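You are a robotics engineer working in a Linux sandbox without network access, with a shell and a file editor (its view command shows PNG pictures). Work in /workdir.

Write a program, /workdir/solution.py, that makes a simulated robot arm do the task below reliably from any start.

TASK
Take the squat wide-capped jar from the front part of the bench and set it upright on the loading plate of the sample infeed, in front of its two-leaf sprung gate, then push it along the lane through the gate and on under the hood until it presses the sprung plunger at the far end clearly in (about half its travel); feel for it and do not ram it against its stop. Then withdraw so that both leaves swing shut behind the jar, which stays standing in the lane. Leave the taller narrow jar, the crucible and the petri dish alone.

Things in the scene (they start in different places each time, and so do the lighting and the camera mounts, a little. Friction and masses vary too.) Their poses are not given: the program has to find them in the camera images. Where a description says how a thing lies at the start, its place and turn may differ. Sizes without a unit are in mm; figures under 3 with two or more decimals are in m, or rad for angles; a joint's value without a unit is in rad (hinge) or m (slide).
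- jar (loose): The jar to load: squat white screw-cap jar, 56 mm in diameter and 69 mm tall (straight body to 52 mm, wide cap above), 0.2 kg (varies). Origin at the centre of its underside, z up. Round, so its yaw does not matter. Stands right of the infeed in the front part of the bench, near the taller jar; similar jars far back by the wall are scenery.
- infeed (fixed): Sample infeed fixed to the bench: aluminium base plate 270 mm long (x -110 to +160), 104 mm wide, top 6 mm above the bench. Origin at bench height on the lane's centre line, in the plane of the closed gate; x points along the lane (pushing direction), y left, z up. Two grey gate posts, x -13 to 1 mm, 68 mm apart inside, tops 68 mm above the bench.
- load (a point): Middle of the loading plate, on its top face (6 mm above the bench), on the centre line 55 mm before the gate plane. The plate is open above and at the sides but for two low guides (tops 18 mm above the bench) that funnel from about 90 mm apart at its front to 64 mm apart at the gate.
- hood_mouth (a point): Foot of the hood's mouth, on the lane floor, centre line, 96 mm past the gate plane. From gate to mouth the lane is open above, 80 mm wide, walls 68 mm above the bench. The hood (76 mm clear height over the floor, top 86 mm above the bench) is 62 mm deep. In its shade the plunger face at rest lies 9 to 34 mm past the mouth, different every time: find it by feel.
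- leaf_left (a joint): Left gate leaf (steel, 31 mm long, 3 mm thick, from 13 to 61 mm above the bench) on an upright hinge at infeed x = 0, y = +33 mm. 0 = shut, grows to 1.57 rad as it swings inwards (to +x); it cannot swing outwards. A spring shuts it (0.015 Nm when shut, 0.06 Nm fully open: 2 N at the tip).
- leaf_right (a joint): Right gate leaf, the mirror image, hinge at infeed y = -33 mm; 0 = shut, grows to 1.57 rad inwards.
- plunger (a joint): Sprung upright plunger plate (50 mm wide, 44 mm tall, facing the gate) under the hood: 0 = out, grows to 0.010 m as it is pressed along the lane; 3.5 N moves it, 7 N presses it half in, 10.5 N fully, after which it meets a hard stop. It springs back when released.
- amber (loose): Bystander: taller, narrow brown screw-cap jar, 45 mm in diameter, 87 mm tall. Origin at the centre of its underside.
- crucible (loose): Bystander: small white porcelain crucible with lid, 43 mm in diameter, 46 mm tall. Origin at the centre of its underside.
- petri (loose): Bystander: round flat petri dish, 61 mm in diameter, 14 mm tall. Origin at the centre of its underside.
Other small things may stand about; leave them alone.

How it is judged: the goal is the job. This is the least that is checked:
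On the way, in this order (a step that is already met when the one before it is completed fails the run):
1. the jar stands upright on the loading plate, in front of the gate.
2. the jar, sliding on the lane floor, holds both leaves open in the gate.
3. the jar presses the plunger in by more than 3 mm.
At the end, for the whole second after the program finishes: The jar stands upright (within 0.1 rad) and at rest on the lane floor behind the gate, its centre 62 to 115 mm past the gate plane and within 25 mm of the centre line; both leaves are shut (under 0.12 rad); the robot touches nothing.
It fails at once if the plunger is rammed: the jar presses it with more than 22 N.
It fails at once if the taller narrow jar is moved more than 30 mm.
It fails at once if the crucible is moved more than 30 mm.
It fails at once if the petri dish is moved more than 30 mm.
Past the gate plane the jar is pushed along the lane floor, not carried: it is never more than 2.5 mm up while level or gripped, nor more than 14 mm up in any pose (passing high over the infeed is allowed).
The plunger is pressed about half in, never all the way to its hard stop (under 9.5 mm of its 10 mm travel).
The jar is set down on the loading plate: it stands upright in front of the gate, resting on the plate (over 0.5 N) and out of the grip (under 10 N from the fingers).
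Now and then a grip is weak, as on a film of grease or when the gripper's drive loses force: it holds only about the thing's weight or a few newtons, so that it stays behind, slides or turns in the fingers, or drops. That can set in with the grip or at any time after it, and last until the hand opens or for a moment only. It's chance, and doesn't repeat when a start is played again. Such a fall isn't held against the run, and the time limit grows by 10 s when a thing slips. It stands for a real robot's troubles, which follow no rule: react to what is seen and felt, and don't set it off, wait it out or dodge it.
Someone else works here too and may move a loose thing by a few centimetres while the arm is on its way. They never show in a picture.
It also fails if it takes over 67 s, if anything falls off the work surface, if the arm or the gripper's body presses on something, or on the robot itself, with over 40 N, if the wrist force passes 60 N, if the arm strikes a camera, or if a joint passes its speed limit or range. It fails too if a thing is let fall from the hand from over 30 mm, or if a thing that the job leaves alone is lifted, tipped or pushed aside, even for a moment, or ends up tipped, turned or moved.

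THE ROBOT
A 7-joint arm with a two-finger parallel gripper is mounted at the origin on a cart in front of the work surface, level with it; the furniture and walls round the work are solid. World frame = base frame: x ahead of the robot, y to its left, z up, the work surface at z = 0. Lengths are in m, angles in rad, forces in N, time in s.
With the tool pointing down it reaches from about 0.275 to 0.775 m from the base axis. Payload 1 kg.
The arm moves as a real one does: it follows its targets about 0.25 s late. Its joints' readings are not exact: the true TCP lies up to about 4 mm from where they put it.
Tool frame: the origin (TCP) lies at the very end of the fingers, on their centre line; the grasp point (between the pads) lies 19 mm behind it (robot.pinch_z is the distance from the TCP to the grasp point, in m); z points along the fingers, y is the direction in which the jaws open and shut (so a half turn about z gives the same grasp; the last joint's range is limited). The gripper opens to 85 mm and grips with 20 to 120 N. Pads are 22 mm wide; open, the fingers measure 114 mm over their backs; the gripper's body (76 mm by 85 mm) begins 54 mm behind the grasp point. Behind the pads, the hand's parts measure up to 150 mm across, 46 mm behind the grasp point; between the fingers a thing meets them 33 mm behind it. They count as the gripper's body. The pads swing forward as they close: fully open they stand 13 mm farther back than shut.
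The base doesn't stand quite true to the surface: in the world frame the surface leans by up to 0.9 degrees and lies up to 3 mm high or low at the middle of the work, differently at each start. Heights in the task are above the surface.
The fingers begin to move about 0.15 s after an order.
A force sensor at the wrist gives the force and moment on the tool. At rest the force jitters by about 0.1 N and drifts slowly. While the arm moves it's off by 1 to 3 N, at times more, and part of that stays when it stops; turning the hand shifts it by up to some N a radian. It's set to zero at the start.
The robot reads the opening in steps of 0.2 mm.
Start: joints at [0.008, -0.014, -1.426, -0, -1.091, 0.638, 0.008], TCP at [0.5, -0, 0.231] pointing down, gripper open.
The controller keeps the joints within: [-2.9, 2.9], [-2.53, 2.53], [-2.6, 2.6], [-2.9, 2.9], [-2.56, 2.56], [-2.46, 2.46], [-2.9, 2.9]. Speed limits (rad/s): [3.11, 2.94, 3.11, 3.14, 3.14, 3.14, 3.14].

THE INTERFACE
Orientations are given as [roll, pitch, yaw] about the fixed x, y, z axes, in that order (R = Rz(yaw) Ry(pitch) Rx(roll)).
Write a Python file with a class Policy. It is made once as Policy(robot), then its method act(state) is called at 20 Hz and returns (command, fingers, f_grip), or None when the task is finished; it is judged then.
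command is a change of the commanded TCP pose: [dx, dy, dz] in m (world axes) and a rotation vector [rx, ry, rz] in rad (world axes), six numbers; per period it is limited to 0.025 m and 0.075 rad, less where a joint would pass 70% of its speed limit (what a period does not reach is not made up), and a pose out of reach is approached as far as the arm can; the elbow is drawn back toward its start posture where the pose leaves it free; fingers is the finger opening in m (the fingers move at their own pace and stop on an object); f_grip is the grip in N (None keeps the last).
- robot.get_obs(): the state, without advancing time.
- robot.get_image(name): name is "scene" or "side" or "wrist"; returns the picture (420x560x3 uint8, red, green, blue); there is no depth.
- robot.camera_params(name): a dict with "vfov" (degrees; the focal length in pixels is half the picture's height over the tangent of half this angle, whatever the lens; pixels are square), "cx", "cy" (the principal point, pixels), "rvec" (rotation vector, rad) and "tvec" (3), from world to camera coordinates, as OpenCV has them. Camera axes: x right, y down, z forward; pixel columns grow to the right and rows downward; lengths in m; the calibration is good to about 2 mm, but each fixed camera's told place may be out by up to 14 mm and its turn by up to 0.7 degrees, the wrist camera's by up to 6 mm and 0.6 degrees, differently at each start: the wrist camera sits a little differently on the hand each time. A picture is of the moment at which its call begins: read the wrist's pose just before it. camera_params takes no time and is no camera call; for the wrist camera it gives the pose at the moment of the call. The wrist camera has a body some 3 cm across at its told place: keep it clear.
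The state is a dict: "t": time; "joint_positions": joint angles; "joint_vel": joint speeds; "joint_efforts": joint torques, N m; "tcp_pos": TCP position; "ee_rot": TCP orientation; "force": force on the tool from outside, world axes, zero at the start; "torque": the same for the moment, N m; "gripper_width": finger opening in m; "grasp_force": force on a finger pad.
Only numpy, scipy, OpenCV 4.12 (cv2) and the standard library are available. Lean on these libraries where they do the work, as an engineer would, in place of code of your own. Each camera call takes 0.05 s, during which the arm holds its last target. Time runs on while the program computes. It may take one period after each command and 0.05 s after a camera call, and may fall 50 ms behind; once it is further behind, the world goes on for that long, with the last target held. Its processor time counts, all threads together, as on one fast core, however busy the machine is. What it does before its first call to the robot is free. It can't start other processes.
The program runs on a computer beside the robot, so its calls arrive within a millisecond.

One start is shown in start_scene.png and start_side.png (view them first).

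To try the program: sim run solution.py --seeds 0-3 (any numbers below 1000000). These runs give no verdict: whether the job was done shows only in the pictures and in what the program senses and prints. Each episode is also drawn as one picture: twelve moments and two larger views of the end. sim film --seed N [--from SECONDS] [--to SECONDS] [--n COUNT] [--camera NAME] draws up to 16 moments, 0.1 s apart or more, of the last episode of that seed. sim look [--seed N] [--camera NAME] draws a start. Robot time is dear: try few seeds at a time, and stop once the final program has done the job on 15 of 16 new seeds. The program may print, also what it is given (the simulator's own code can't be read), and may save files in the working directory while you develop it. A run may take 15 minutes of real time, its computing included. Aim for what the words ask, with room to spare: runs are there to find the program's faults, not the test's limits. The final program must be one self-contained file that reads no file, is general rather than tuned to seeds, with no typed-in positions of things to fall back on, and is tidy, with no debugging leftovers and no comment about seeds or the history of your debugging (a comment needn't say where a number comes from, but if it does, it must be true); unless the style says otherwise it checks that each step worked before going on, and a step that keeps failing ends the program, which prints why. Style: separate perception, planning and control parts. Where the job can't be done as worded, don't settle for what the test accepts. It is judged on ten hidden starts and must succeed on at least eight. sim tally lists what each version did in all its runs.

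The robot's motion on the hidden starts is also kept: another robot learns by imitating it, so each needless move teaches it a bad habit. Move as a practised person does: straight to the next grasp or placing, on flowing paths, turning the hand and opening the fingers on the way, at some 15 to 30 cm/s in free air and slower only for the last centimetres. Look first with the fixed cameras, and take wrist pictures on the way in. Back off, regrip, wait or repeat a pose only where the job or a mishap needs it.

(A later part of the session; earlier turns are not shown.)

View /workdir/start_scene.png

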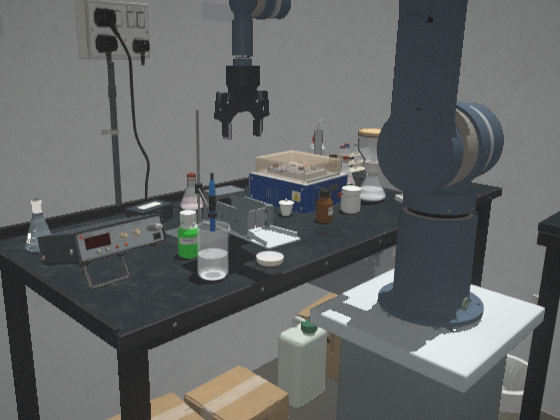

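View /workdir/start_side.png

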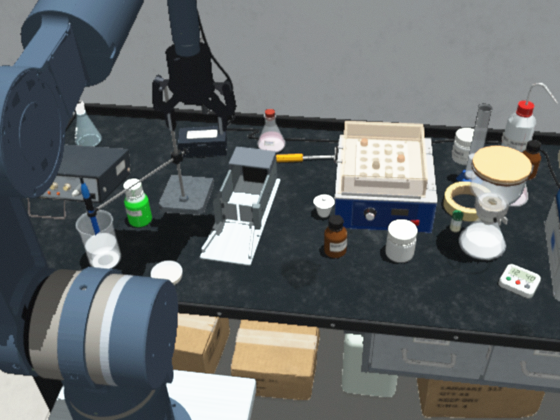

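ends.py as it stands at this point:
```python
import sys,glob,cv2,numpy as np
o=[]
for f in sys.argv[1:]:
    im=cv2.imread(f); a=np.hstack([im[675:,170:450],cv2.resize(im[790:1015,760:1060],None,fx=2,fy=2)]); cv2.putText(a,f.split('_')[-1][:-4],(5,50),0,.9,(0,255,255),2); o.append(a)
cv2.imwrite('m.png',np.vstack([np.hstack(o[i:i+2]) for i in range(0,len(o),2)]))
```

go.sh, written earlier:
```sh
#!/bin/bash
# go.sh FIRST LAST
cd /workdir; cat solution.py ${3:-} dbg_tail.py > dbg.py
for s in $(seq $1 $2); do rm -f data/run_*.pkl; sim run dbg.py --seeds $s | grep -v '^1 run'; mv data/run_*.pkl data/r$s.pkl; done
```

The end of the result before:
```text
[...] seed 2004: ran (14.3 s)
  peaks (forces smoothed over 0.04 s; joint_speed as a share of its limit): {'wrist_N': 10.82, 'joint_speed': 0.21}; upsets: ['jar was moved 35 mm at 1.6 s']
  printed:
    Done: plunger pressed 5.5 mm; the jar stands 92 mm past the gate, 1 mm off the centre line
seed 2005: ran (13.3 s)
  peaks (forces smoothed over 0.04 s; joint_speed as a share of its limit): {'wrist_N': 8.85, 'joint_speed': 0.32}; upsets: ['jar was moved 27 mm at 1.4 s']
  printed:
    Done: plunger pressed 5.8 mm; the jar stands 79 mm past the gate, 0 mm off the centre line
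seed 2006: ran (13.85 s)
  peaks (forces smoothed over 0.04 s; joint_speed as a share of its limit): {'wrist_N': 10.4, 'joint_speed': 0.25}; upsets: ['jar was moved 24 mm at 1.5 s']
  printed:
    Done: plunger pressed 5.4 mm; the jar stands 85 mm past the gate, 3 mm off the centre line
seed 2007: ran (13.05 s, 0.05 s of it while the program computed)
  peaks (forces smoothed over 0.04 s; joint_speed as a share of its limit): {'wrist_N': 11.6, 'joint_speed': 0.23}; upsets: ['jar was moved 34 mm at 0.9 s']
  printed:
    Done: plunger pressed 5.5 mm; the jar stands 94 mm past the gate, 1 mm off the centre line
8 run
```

```bash
cd /workdir; python3 ends.py pics/film_*_200[0-7].png; cp m.png m2.png; sim run solution.py --seeds 2008-2015 | grep -v drawn; python3 ends.py pics/film_*_200[89].png pics/film_*_201[0-5].png
```

View /workdir/m2.png

View /workdir/m.png

```text
seed 2008: ran (14.1 s)
  peaks (forces smoothed over 0.04 s; joint_speed as a share of its limit): {'wrist_N': 9.8, 'joint_speed': 0.21}
  printed:
    Done: plunger pressed 5.4 mm; the jar stands 90 mm past the gate, 1 mm off the centre line
seed 2009: ran (14.1 s)
  peaks (forces smoothed over 0.04 s; joint_speed as a share of its limit): {'wrist_N': 10.15, 'joint_speed': 0.19}; upsets: ['jar was moved 31 mm at 1.3 s']
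  printed:
    Done: plunger pressed 5.4 mm; the jar stands 102 mm past the gate, 1 mm off the centre line
seed 2010: ran (13.35 s)
  peaks (forces smoothed over 0.04 s; joint_speed as a share of its limit): {'wrist_N': 10.19, 'joint_speed': 0.23}
  printed:
    Done: plunger pressed 5.6 mm; the jar stands 78 mm past the gate, 0 mm off the centre line
seed 2011: ran (14.85 s)
  peaks (forces smoothed over 0.04 s; joint_speed as a share of its limit): {'wrist_N': 10.34, 'joint_speed': 0.25}; upsets: ['jar was moved 30 mm at 2.0 s']
  printed:
    Done: plunger pressed 5.3 mm; the jar stands 94 mm past the gate, 4 mm off the centre line
seed 2012: ran (12.7 s)
  peaks (forces smoothed over 0.04 s; joint_speed as a share of its limit): {'wrist_N': 11.07, 'joint_speed': 0.24}
  printed:
    Done: plunger pressed 5.3 mm; the jar stands 95 mm past the gate, 2 mm off the centre line
seed 2013: ran (12.95 s)
  peaks (forces smoothed over 0.04 s; joint_speed as a share of its limit): {'wrist_N': 9.72, 'joint_speed': 0.29}; upsets: ['jar was moved 24 mm at 0.9 s']
  printed:
    Done: plunger pressed 5.6 mm; the jar stands 99 mm past the gate, 1 mm off the centre line
seed 2014: ran (13.75 s, 0.05 s of it while the program computed)
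  peaks (forces smoothed over 0.04 s; joint_speed as a share of its limit): {'wrist_N': 11.48, 'joint_speed': 0.21}; upsets: ['jar was moved 28 mm at 1.1 s']
  printed:
    Done: plunger pressed 5.3 mm; the jar stands 98 mm past the gate, 0 mm off the centre line
seed 2015: ran (12.95 s)
  peaks (forces smoothed over 0.04 s; joint_speed as a share of its limit): {'wrist_N': 10.99, 'joint_speed': 0.22}; upsets: ['jar was moved 31 mm at 1.0 s']
  printed:
    Done: plunger pressed 5.6 mm; the jar stands 92 mm past the gate, 0 mm off the centre line
8 run
```

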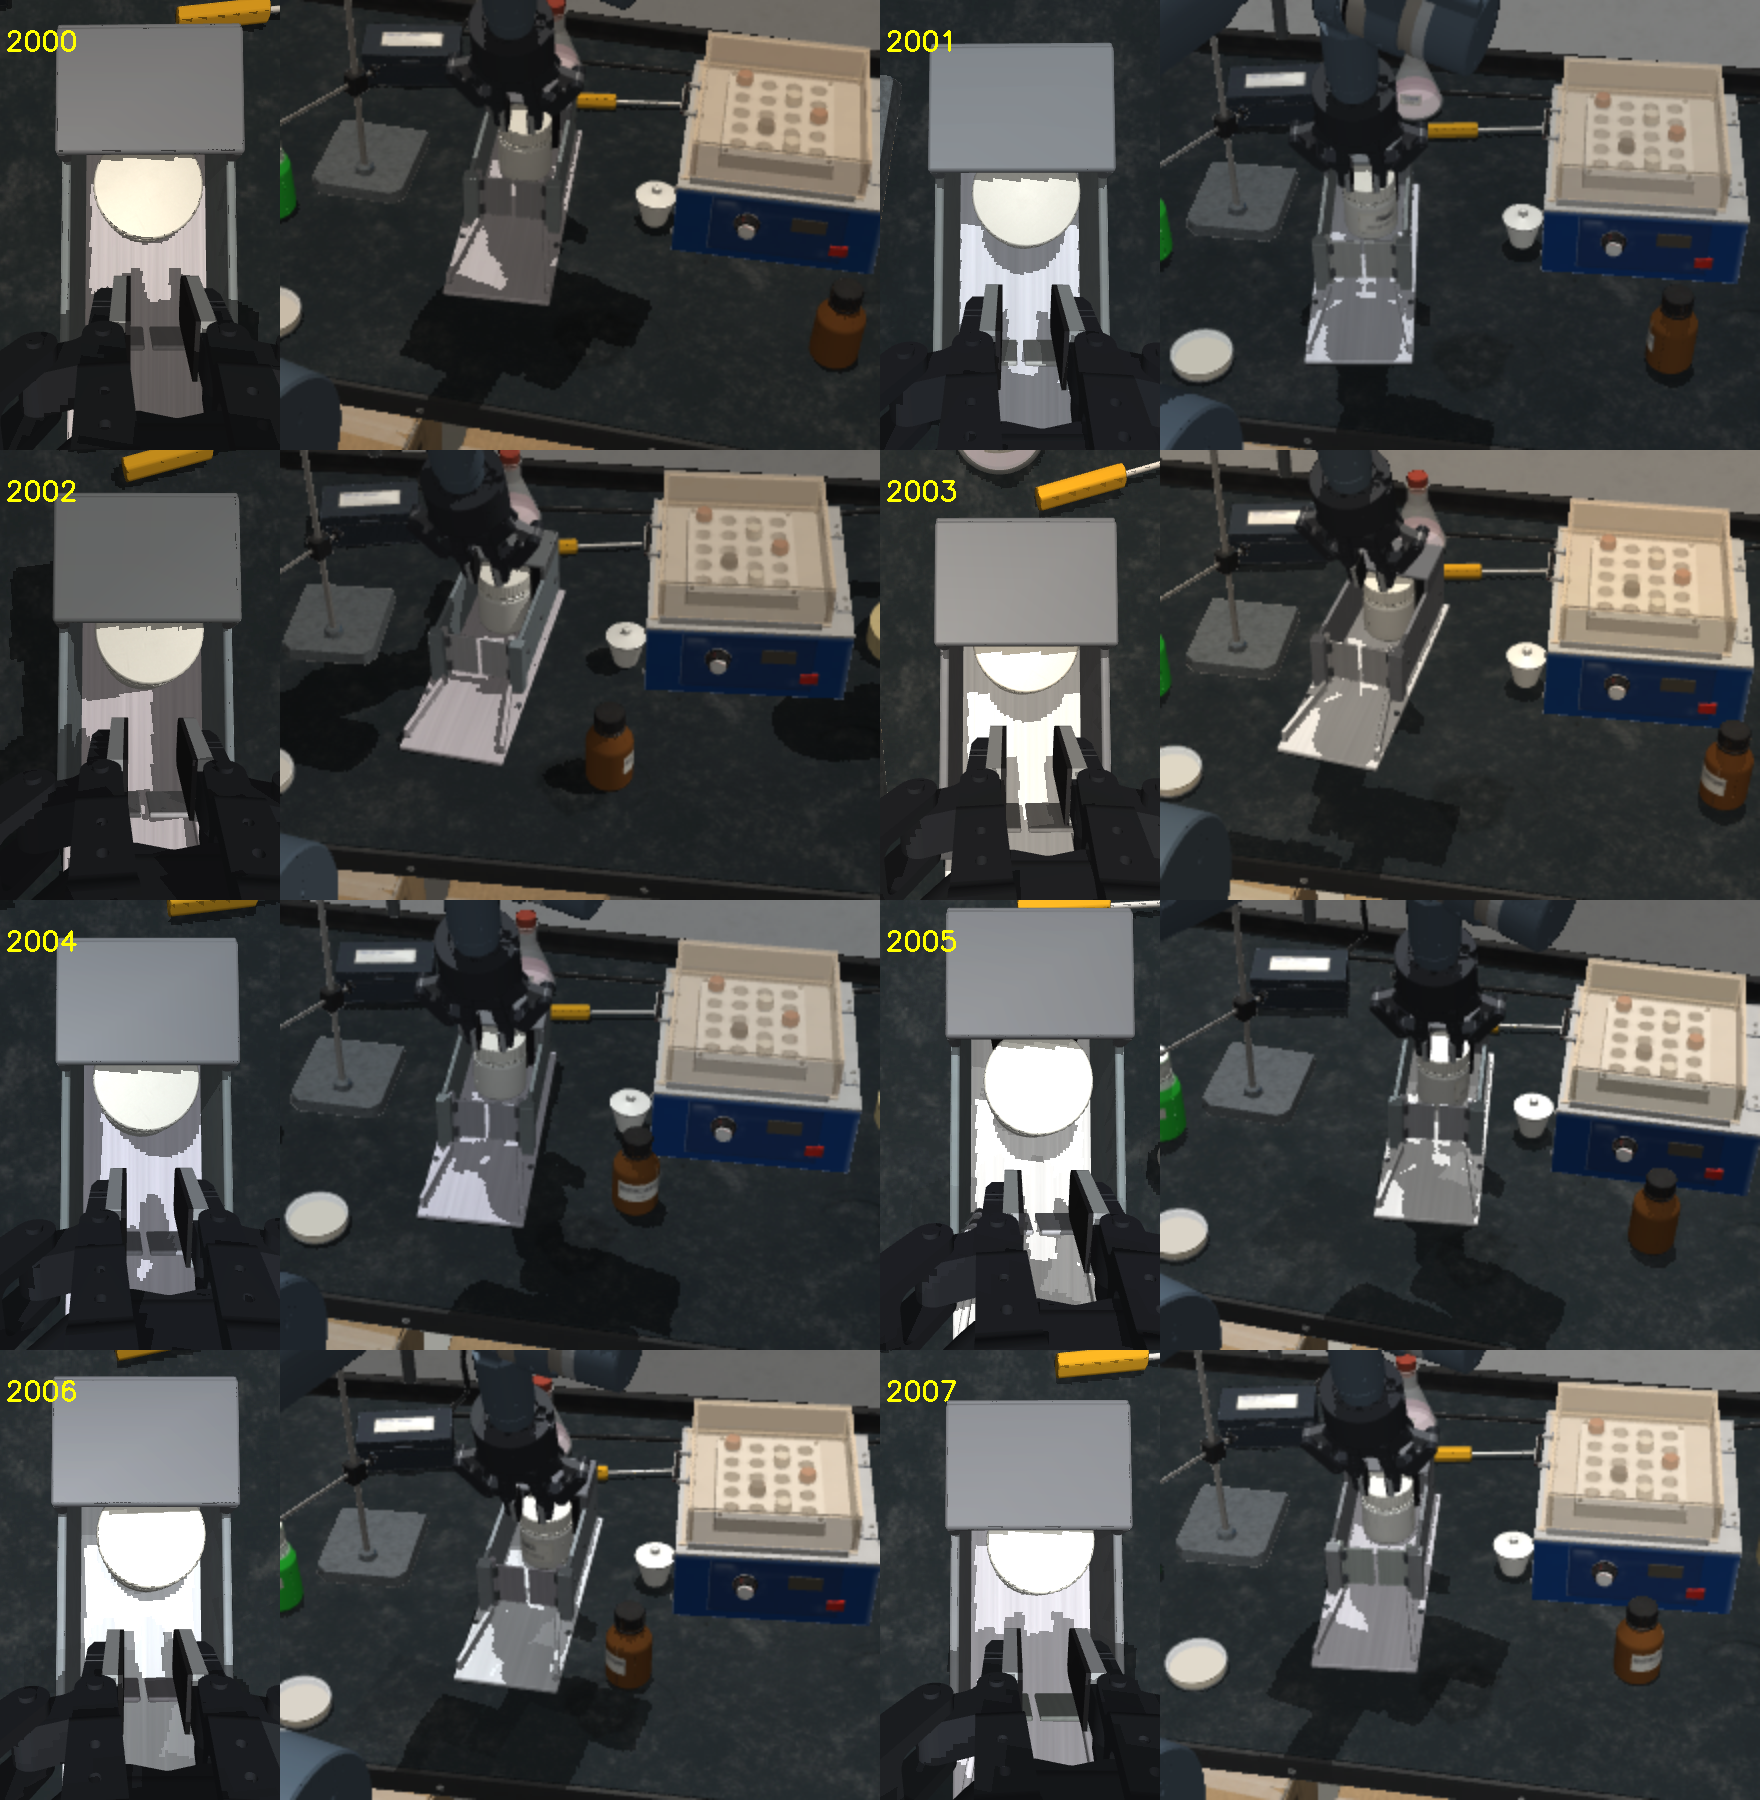

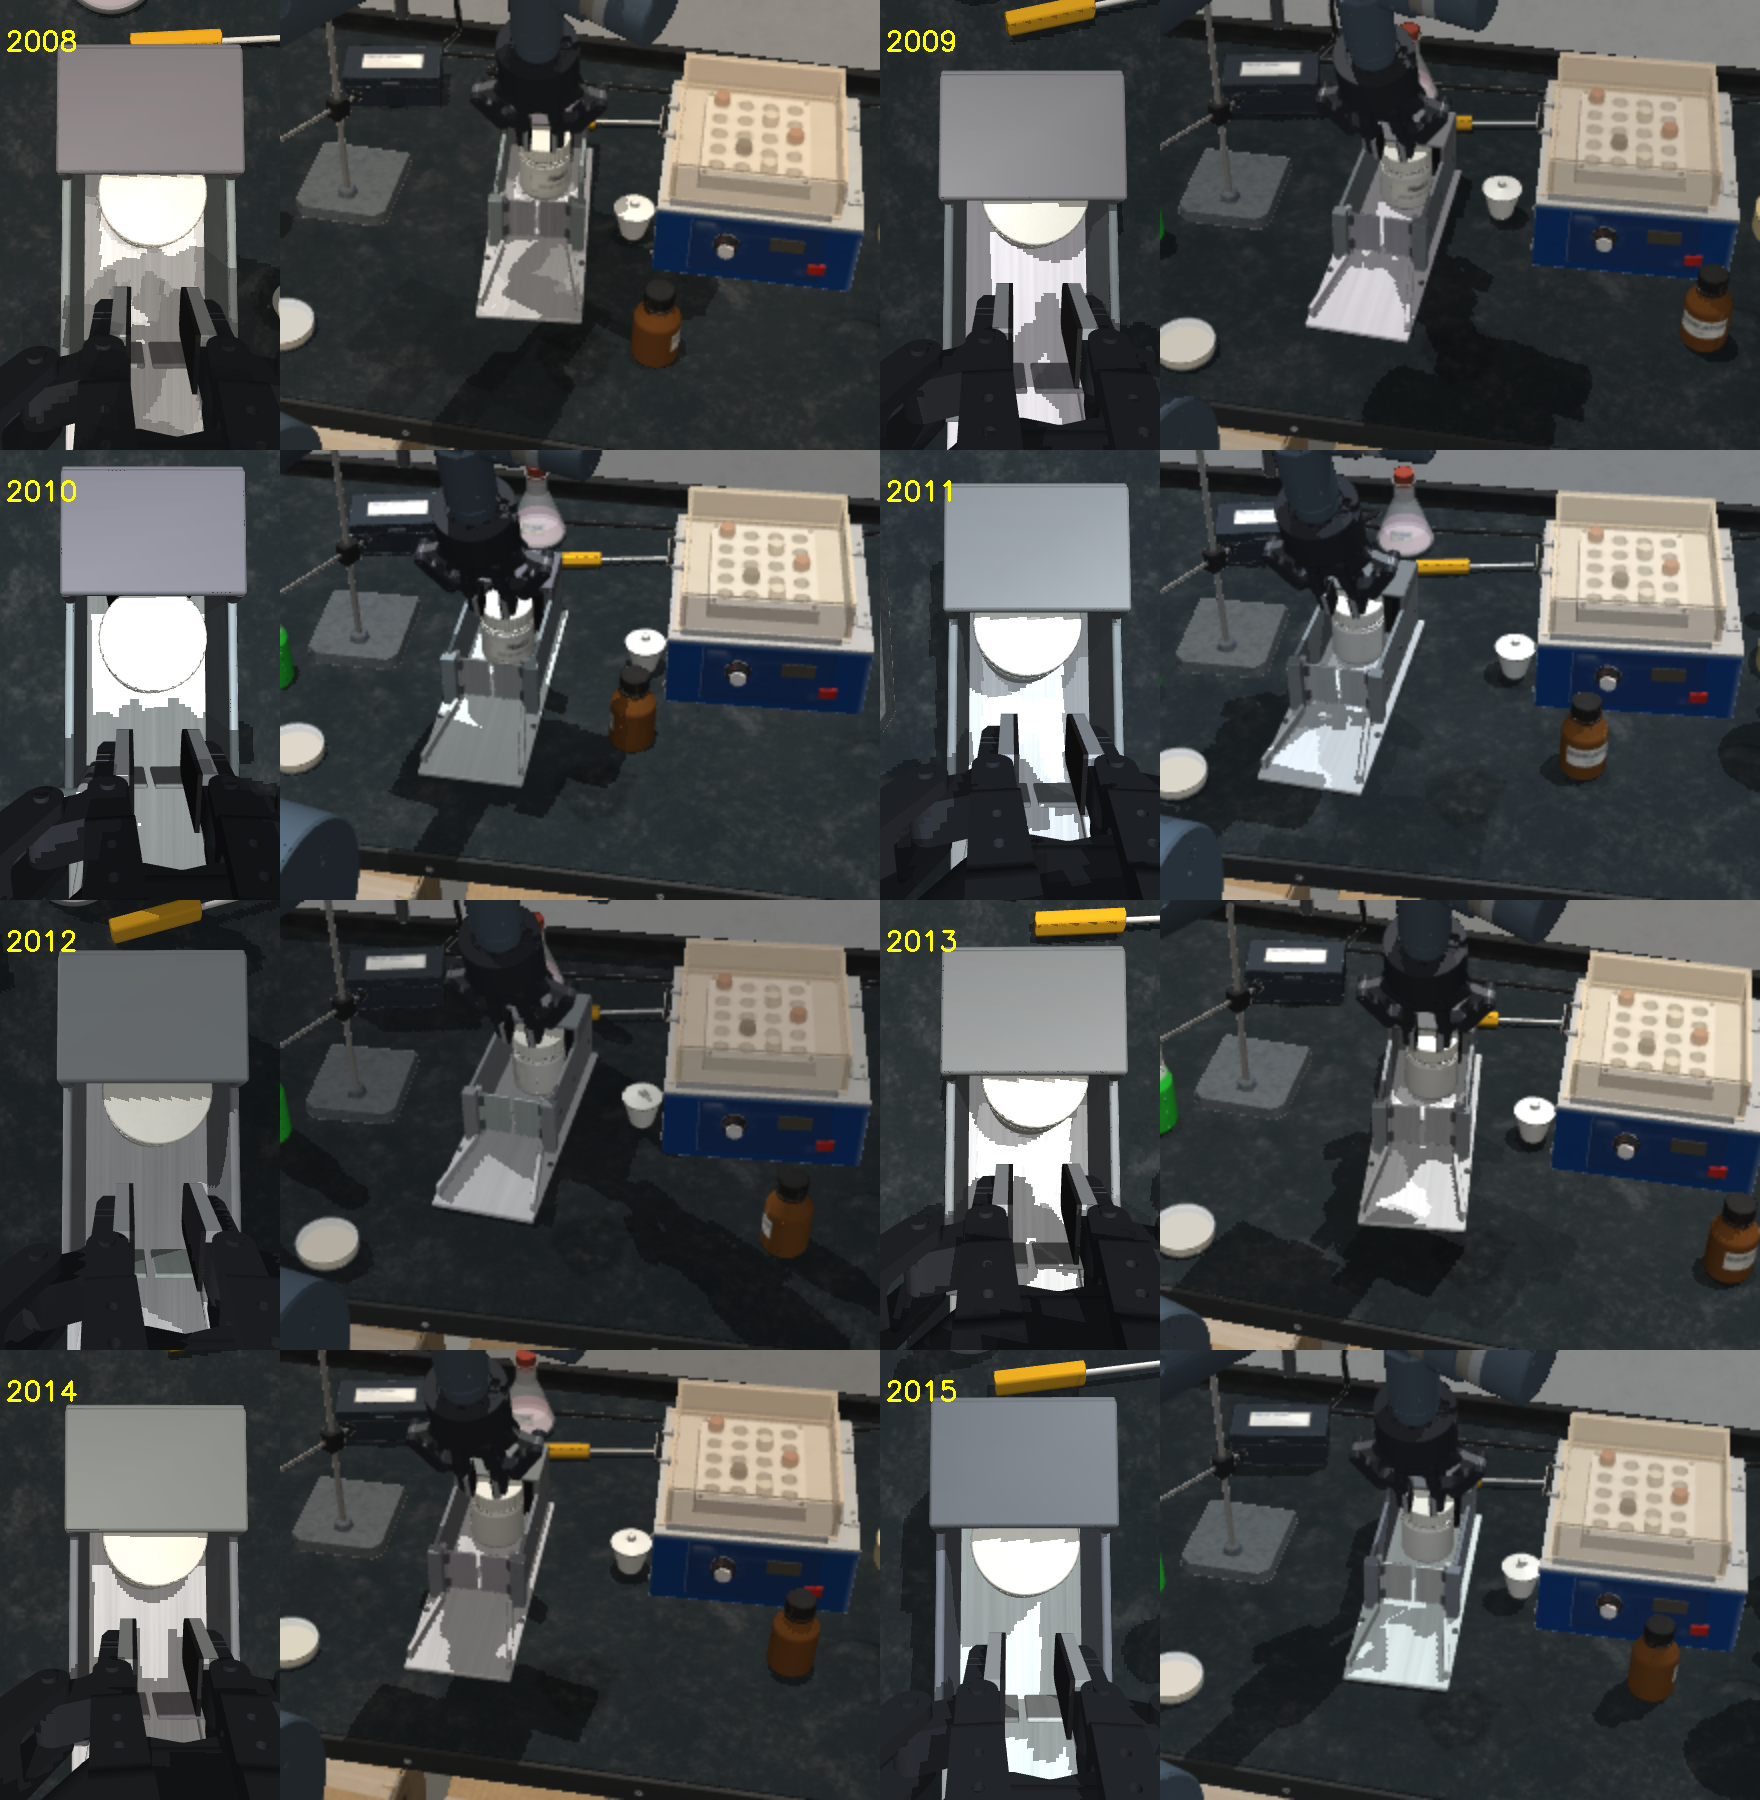

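```bash
cd /workdir; mkdir -p dev; mv ba.py dbg*.py dump.py ends.py explore.py extra_*.py go.sh perc.py show.py t[0-9].py tools.py m*.png data dev/; rm -rf __pycache__; md5sum solution.py; wc -l solution.py; grep -niE 'seed|debug|open\(|pickle|todo' solution.py; grep -n '#' solution.py | cut -c1-130; sim tally | tail -8; ls
```

```text
eaa3083bfe5a092f6f1f1a96c65c40ad  solution.py
1013 solution.py
21:JAR_R, JAR_H, CAP_R = 28 * MM, 69 * MM, 27.2 * MM      # CAP_R: the flat of the cap
24:FLOOR = 6 * MM                      # lane floor above the bench
25:LOAD_X = -57 * MM                   # along the lane, from the gate plane
27:PLUNGER_X = (105 * MM, 130 * MM)    # where the plunger face may lie at rest
70:# ---------------------------------------------------------------- perception
84:# Edges of the infeed's upward faces, which are lighter than what is seen beside them.
91:# Its walls, posts and hood as boxes (low corner, high corner).
95:# The grey strip on the camera's side of each fully open pad, in the tool frame.
100:HAND_ROW = 235      # lower down in the wrist picture, the fingers and the held jar get in the way
108:        self.tcp, self.tool = tcp, tool     # for wrist pictures: the hand's pose at that moment
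188:        for scale in np.geomspace(2 * reach, 1.0, 6):       # reweighted to shed stray edges
256:    if with_body:       # add the sides and the near half of the foot
325:        self.light = None       # grey level in the side picture that is clearly above the bench's
327:        self.jar_in_side = None     # where the side camera, which is less exact, last put the jar
472:# ------------------------------------------------------------------ planning
474:# The fingers point 20 degrees forward of straight down all through the job, so that
475:# when pushing, their tips meet the jar low down before the knuckles meet its cap.
477:HOLD = MM * np.array([8, 0, 30])    # TCP from the held jar's underside (x: the hand's heading)
478:OPEN, RELEASED, PUSHING = 76 * MM, 70 * MM, 20 * MM     # finger openings
479:PUSH_HEIGHT = FLOOR + 30 * MM       # of the TCP: the knuckles just clear the gate posts
480:PUSH_LEAD = 35.5 * MM               # the pushed jar's centre ahead of the TCP
481:# The stretch of the lane in which the TCP may come to feel the plunger, with margins.
483:CARRY_HEIGHTS = (48 * MM, 115 * MM)     # round the bystanders, or else over them
621:# ------------------------------------------------------------------- control
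623:GRIP = 40.0             # N
625:LOOK_EVERY = 0.2        # s between pictures on the way
626:CREEP = 0.015           # m/s while feeling for the plunger
627:PRESS = 5.2 * MM        # about half the plunger's travel
628:GIVE = 2.4 * MM         # the most by which the arm falls short of its target when pressing
629:RUN_ON = 1.4 * MM       # how far the arm creeps on after it is told to turn back
641:        self.speed = self.pace = 0.0        # the TCP's speed as commanded and as measured
679:        # The last joint has to make the hand's turn and undo the base's swing as well.
740:        self.hang = None        # the held jar's underside from the TCP, in the hand's heading
792:            if ask_side and not close:      # the jar was out of the wrist picture or behind a finger
873:            arm.opening = OPEN      # pads snapping shut off the cap could knock the jar over
892:        if self.arm.pace < 0.13:        # any faster, the infeed is too blurred
966:                contact = None      # it did not last, so it was not the plunger
version 9, dbg.py: 1 runs, on seeds 17; peak wrist force 12 N, highest fall 0 mm, largest shift of a thing to be left alone 0 mm
version 10, dbg.py: 1 runs, on seeds 20; peak wrist force 10 N, highest fall 0 mm, largest shift of a thing to be left alone 0 mm
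version 11, dbg.py: 1 runs, on seeds 21; peak wrist force 13 N, highest fall 3 mm, largest shift of a thing to be left alone 0 mm
version 12, dbg.py: 3 runs, on seeds 21-23; peak wrist force 11 N, highest fall 585 mm, largest shift of a thing to be left alone 0 mm
version 13, dbg.py: 2 runs, on seeds 16,23; peak wrist force 10 N, highest fall 0 mm, largest shift of a thing to be left alone 0 mm
version 14, solution.py: 8 runs, on seeds 1000-1007; peak wrist force 12 N, highest fall 0 mm, largest shift of a thing to be left alone 0 mm
version 15, dbg.py: 1 runs, on seeds 1000; peak wrist force 12 N, highest fall 0 mm, largest shift of a thing to be left alone 0 mm
version 16, solution.py as it stands: 16 runs, on seeds 2000-2015; peak wrist force 13 N, highest fall 0 mm, largest shift of a thing to be left alone 0 mm
dev
pics
solution.py
start_scene.png
start_side.png
```

```bash
cd /workdir; sim tally | head -8; sim film --seed 21 --from 3.3 --to 6.3 --n 16 --camera side
```

```text
versions 1-4: 26 runs
version 5, dbg.py: 6 runs, on seeds 1-6; peak wrist force 11 N, highest fall 0 mm, largest shift of a thing to be left alone 0 mm
version 6, dbg.py: 1 runs, on seeds 6; peak wrist force 11 N, highest fall 0 mm, largest shift of a thing to be left alone 0 mm
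version 7, dbg.py: 8 runs, on seeds 7-14; peak wrist force 13 N, highest fall 0 mm, largest shift of a thing to be left alone 0 mm
version 8, dbg.py: 6 runs, on seeds 11,15-19; peak wrist force 12 N, highest fall 0 mm, largest shift of a thing to be left alone 0 mm
version 9, dbg.py: 1 runs, on seeds 17; peak wrist force 12 N, highest fall 0 mm, largest shift of a thing to be left alone 0 mm
version 10, dbg.py: 1 runs, on seeds 20; peak wrist force 10 N, highest fall 0 mm, largest shift of a thing to be left alone 0 mm
version 11, dbg.py: 1 runs, on seeds 21; peak wrist force 13 N, highest fall 3 mm, largest shift of a thing to be left alone 0 mm
picture: /workdir/pics/part_2_21.png
```

View /workdir/pics/part_2_21.png

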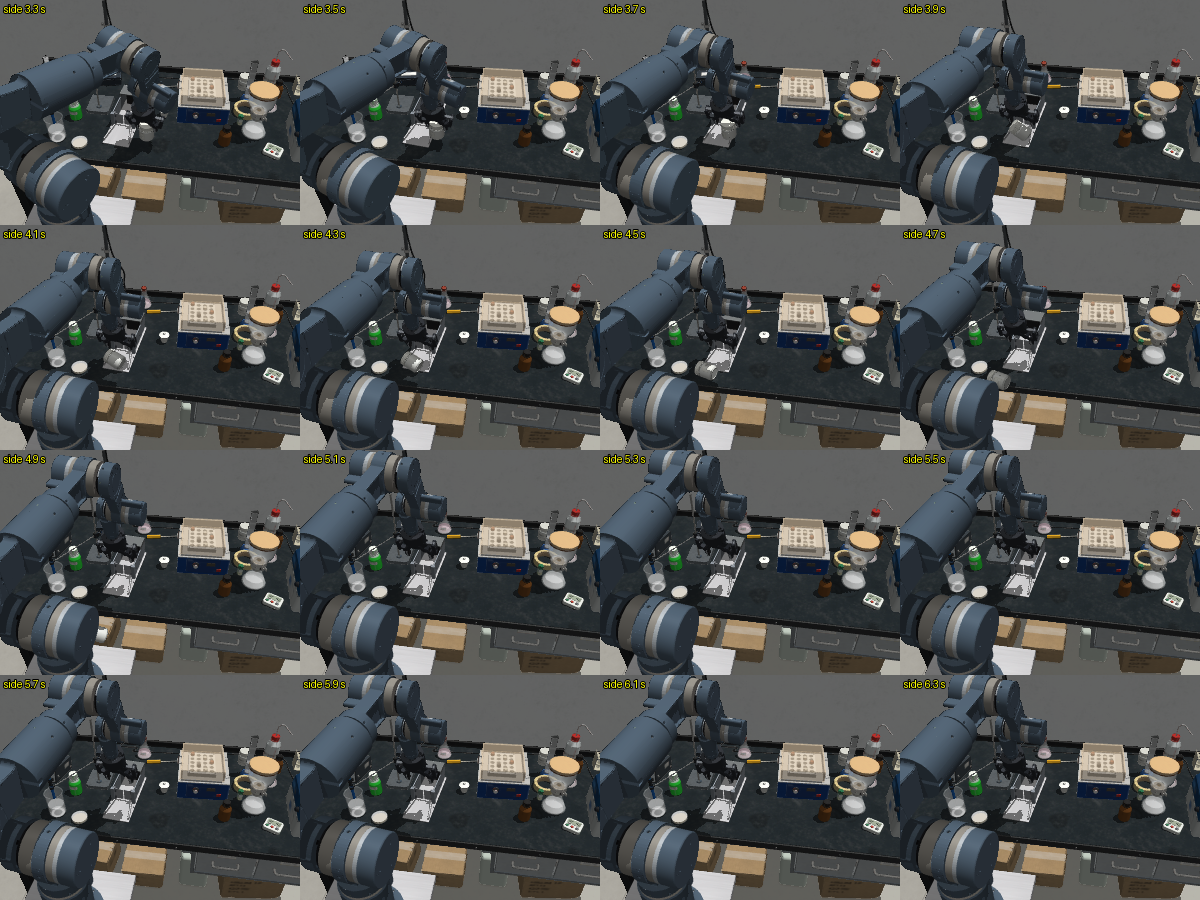

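```bash
cd /workdir && md5sum solution.py && wc -l solution.py && sim tally | tail -70
```

```text
eaa3083bfe5a092f6f1f1a96c65c40ad  solution.py
1013 solution.py
versions 1-4: 26 runs
version 5, dbg.py: 6 runs, on seeds 1-6; peak wrist force 11 N, highest fall 0 mm, largest shift of a thing to be left alone 0 mm
version 6, dbg.py: 1 runs, on seeds 6; peak wrist force 11 N, highest fall 0 mm, largest shift of a thing to be left alone 0 mm
version 7, dbg.py: 8 runs, on seeds 7-14; peak wrist force 13 N, highest fall 0 mm, largest shift of a thing to be left alone 0 mm
version 8, dbg.py: 6 runs, on seeds 11,15-19; peak wrist force 12 N, highest fall 0 mm, largest shift of a thing to be left alone 0 mm
version 9, dbg.py: 1 runs, on seeds 17; peak wrist force 12 N, highest fall 0 mm, largest shift of a thing to be left alone 0 mm
version 10, dbg.py: 1 runs, on seeds 20; peak wrist force 10 N, highest fall 0 mm, largest shift of a thing to be left alone 0 mm
version 11, dbg.py: 1 runs, on seeds 21; peak wrist force 13 N, highest fall 3 mm, largest shift of a thing to be left alone 0 mm
version 12, dbg.py: 3 runs, on seeds 21-23; peak wrist force 11 N, highest fall 585 mm, largest shift of a thing to be left alone 0 mm
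version 13, dbg.py: 2 runs, on seeds 16,23; peak wrist force 10 N, highest fall 0 mm, largest shift of a thing to be left alone 0 mm
version 14, solution.py: 8 runs, on seeds 1000-1007; peak wrist force 12 N, highest fall 0 mm, largest shift of a thing to be left alone 0 mm
version 15, dbg.py: 1 runs, on seeds 1000; peak wrist force 12 N, highest fall 0 mm, largest shift of a thing to be left alone 0 mm
version 16, solution.py as it stands: 16 runs, on seeds 2000-2015; peak wrist force 13 N, highest fall 0 mm, largest shift of a thing to be left alone 0 mm
```

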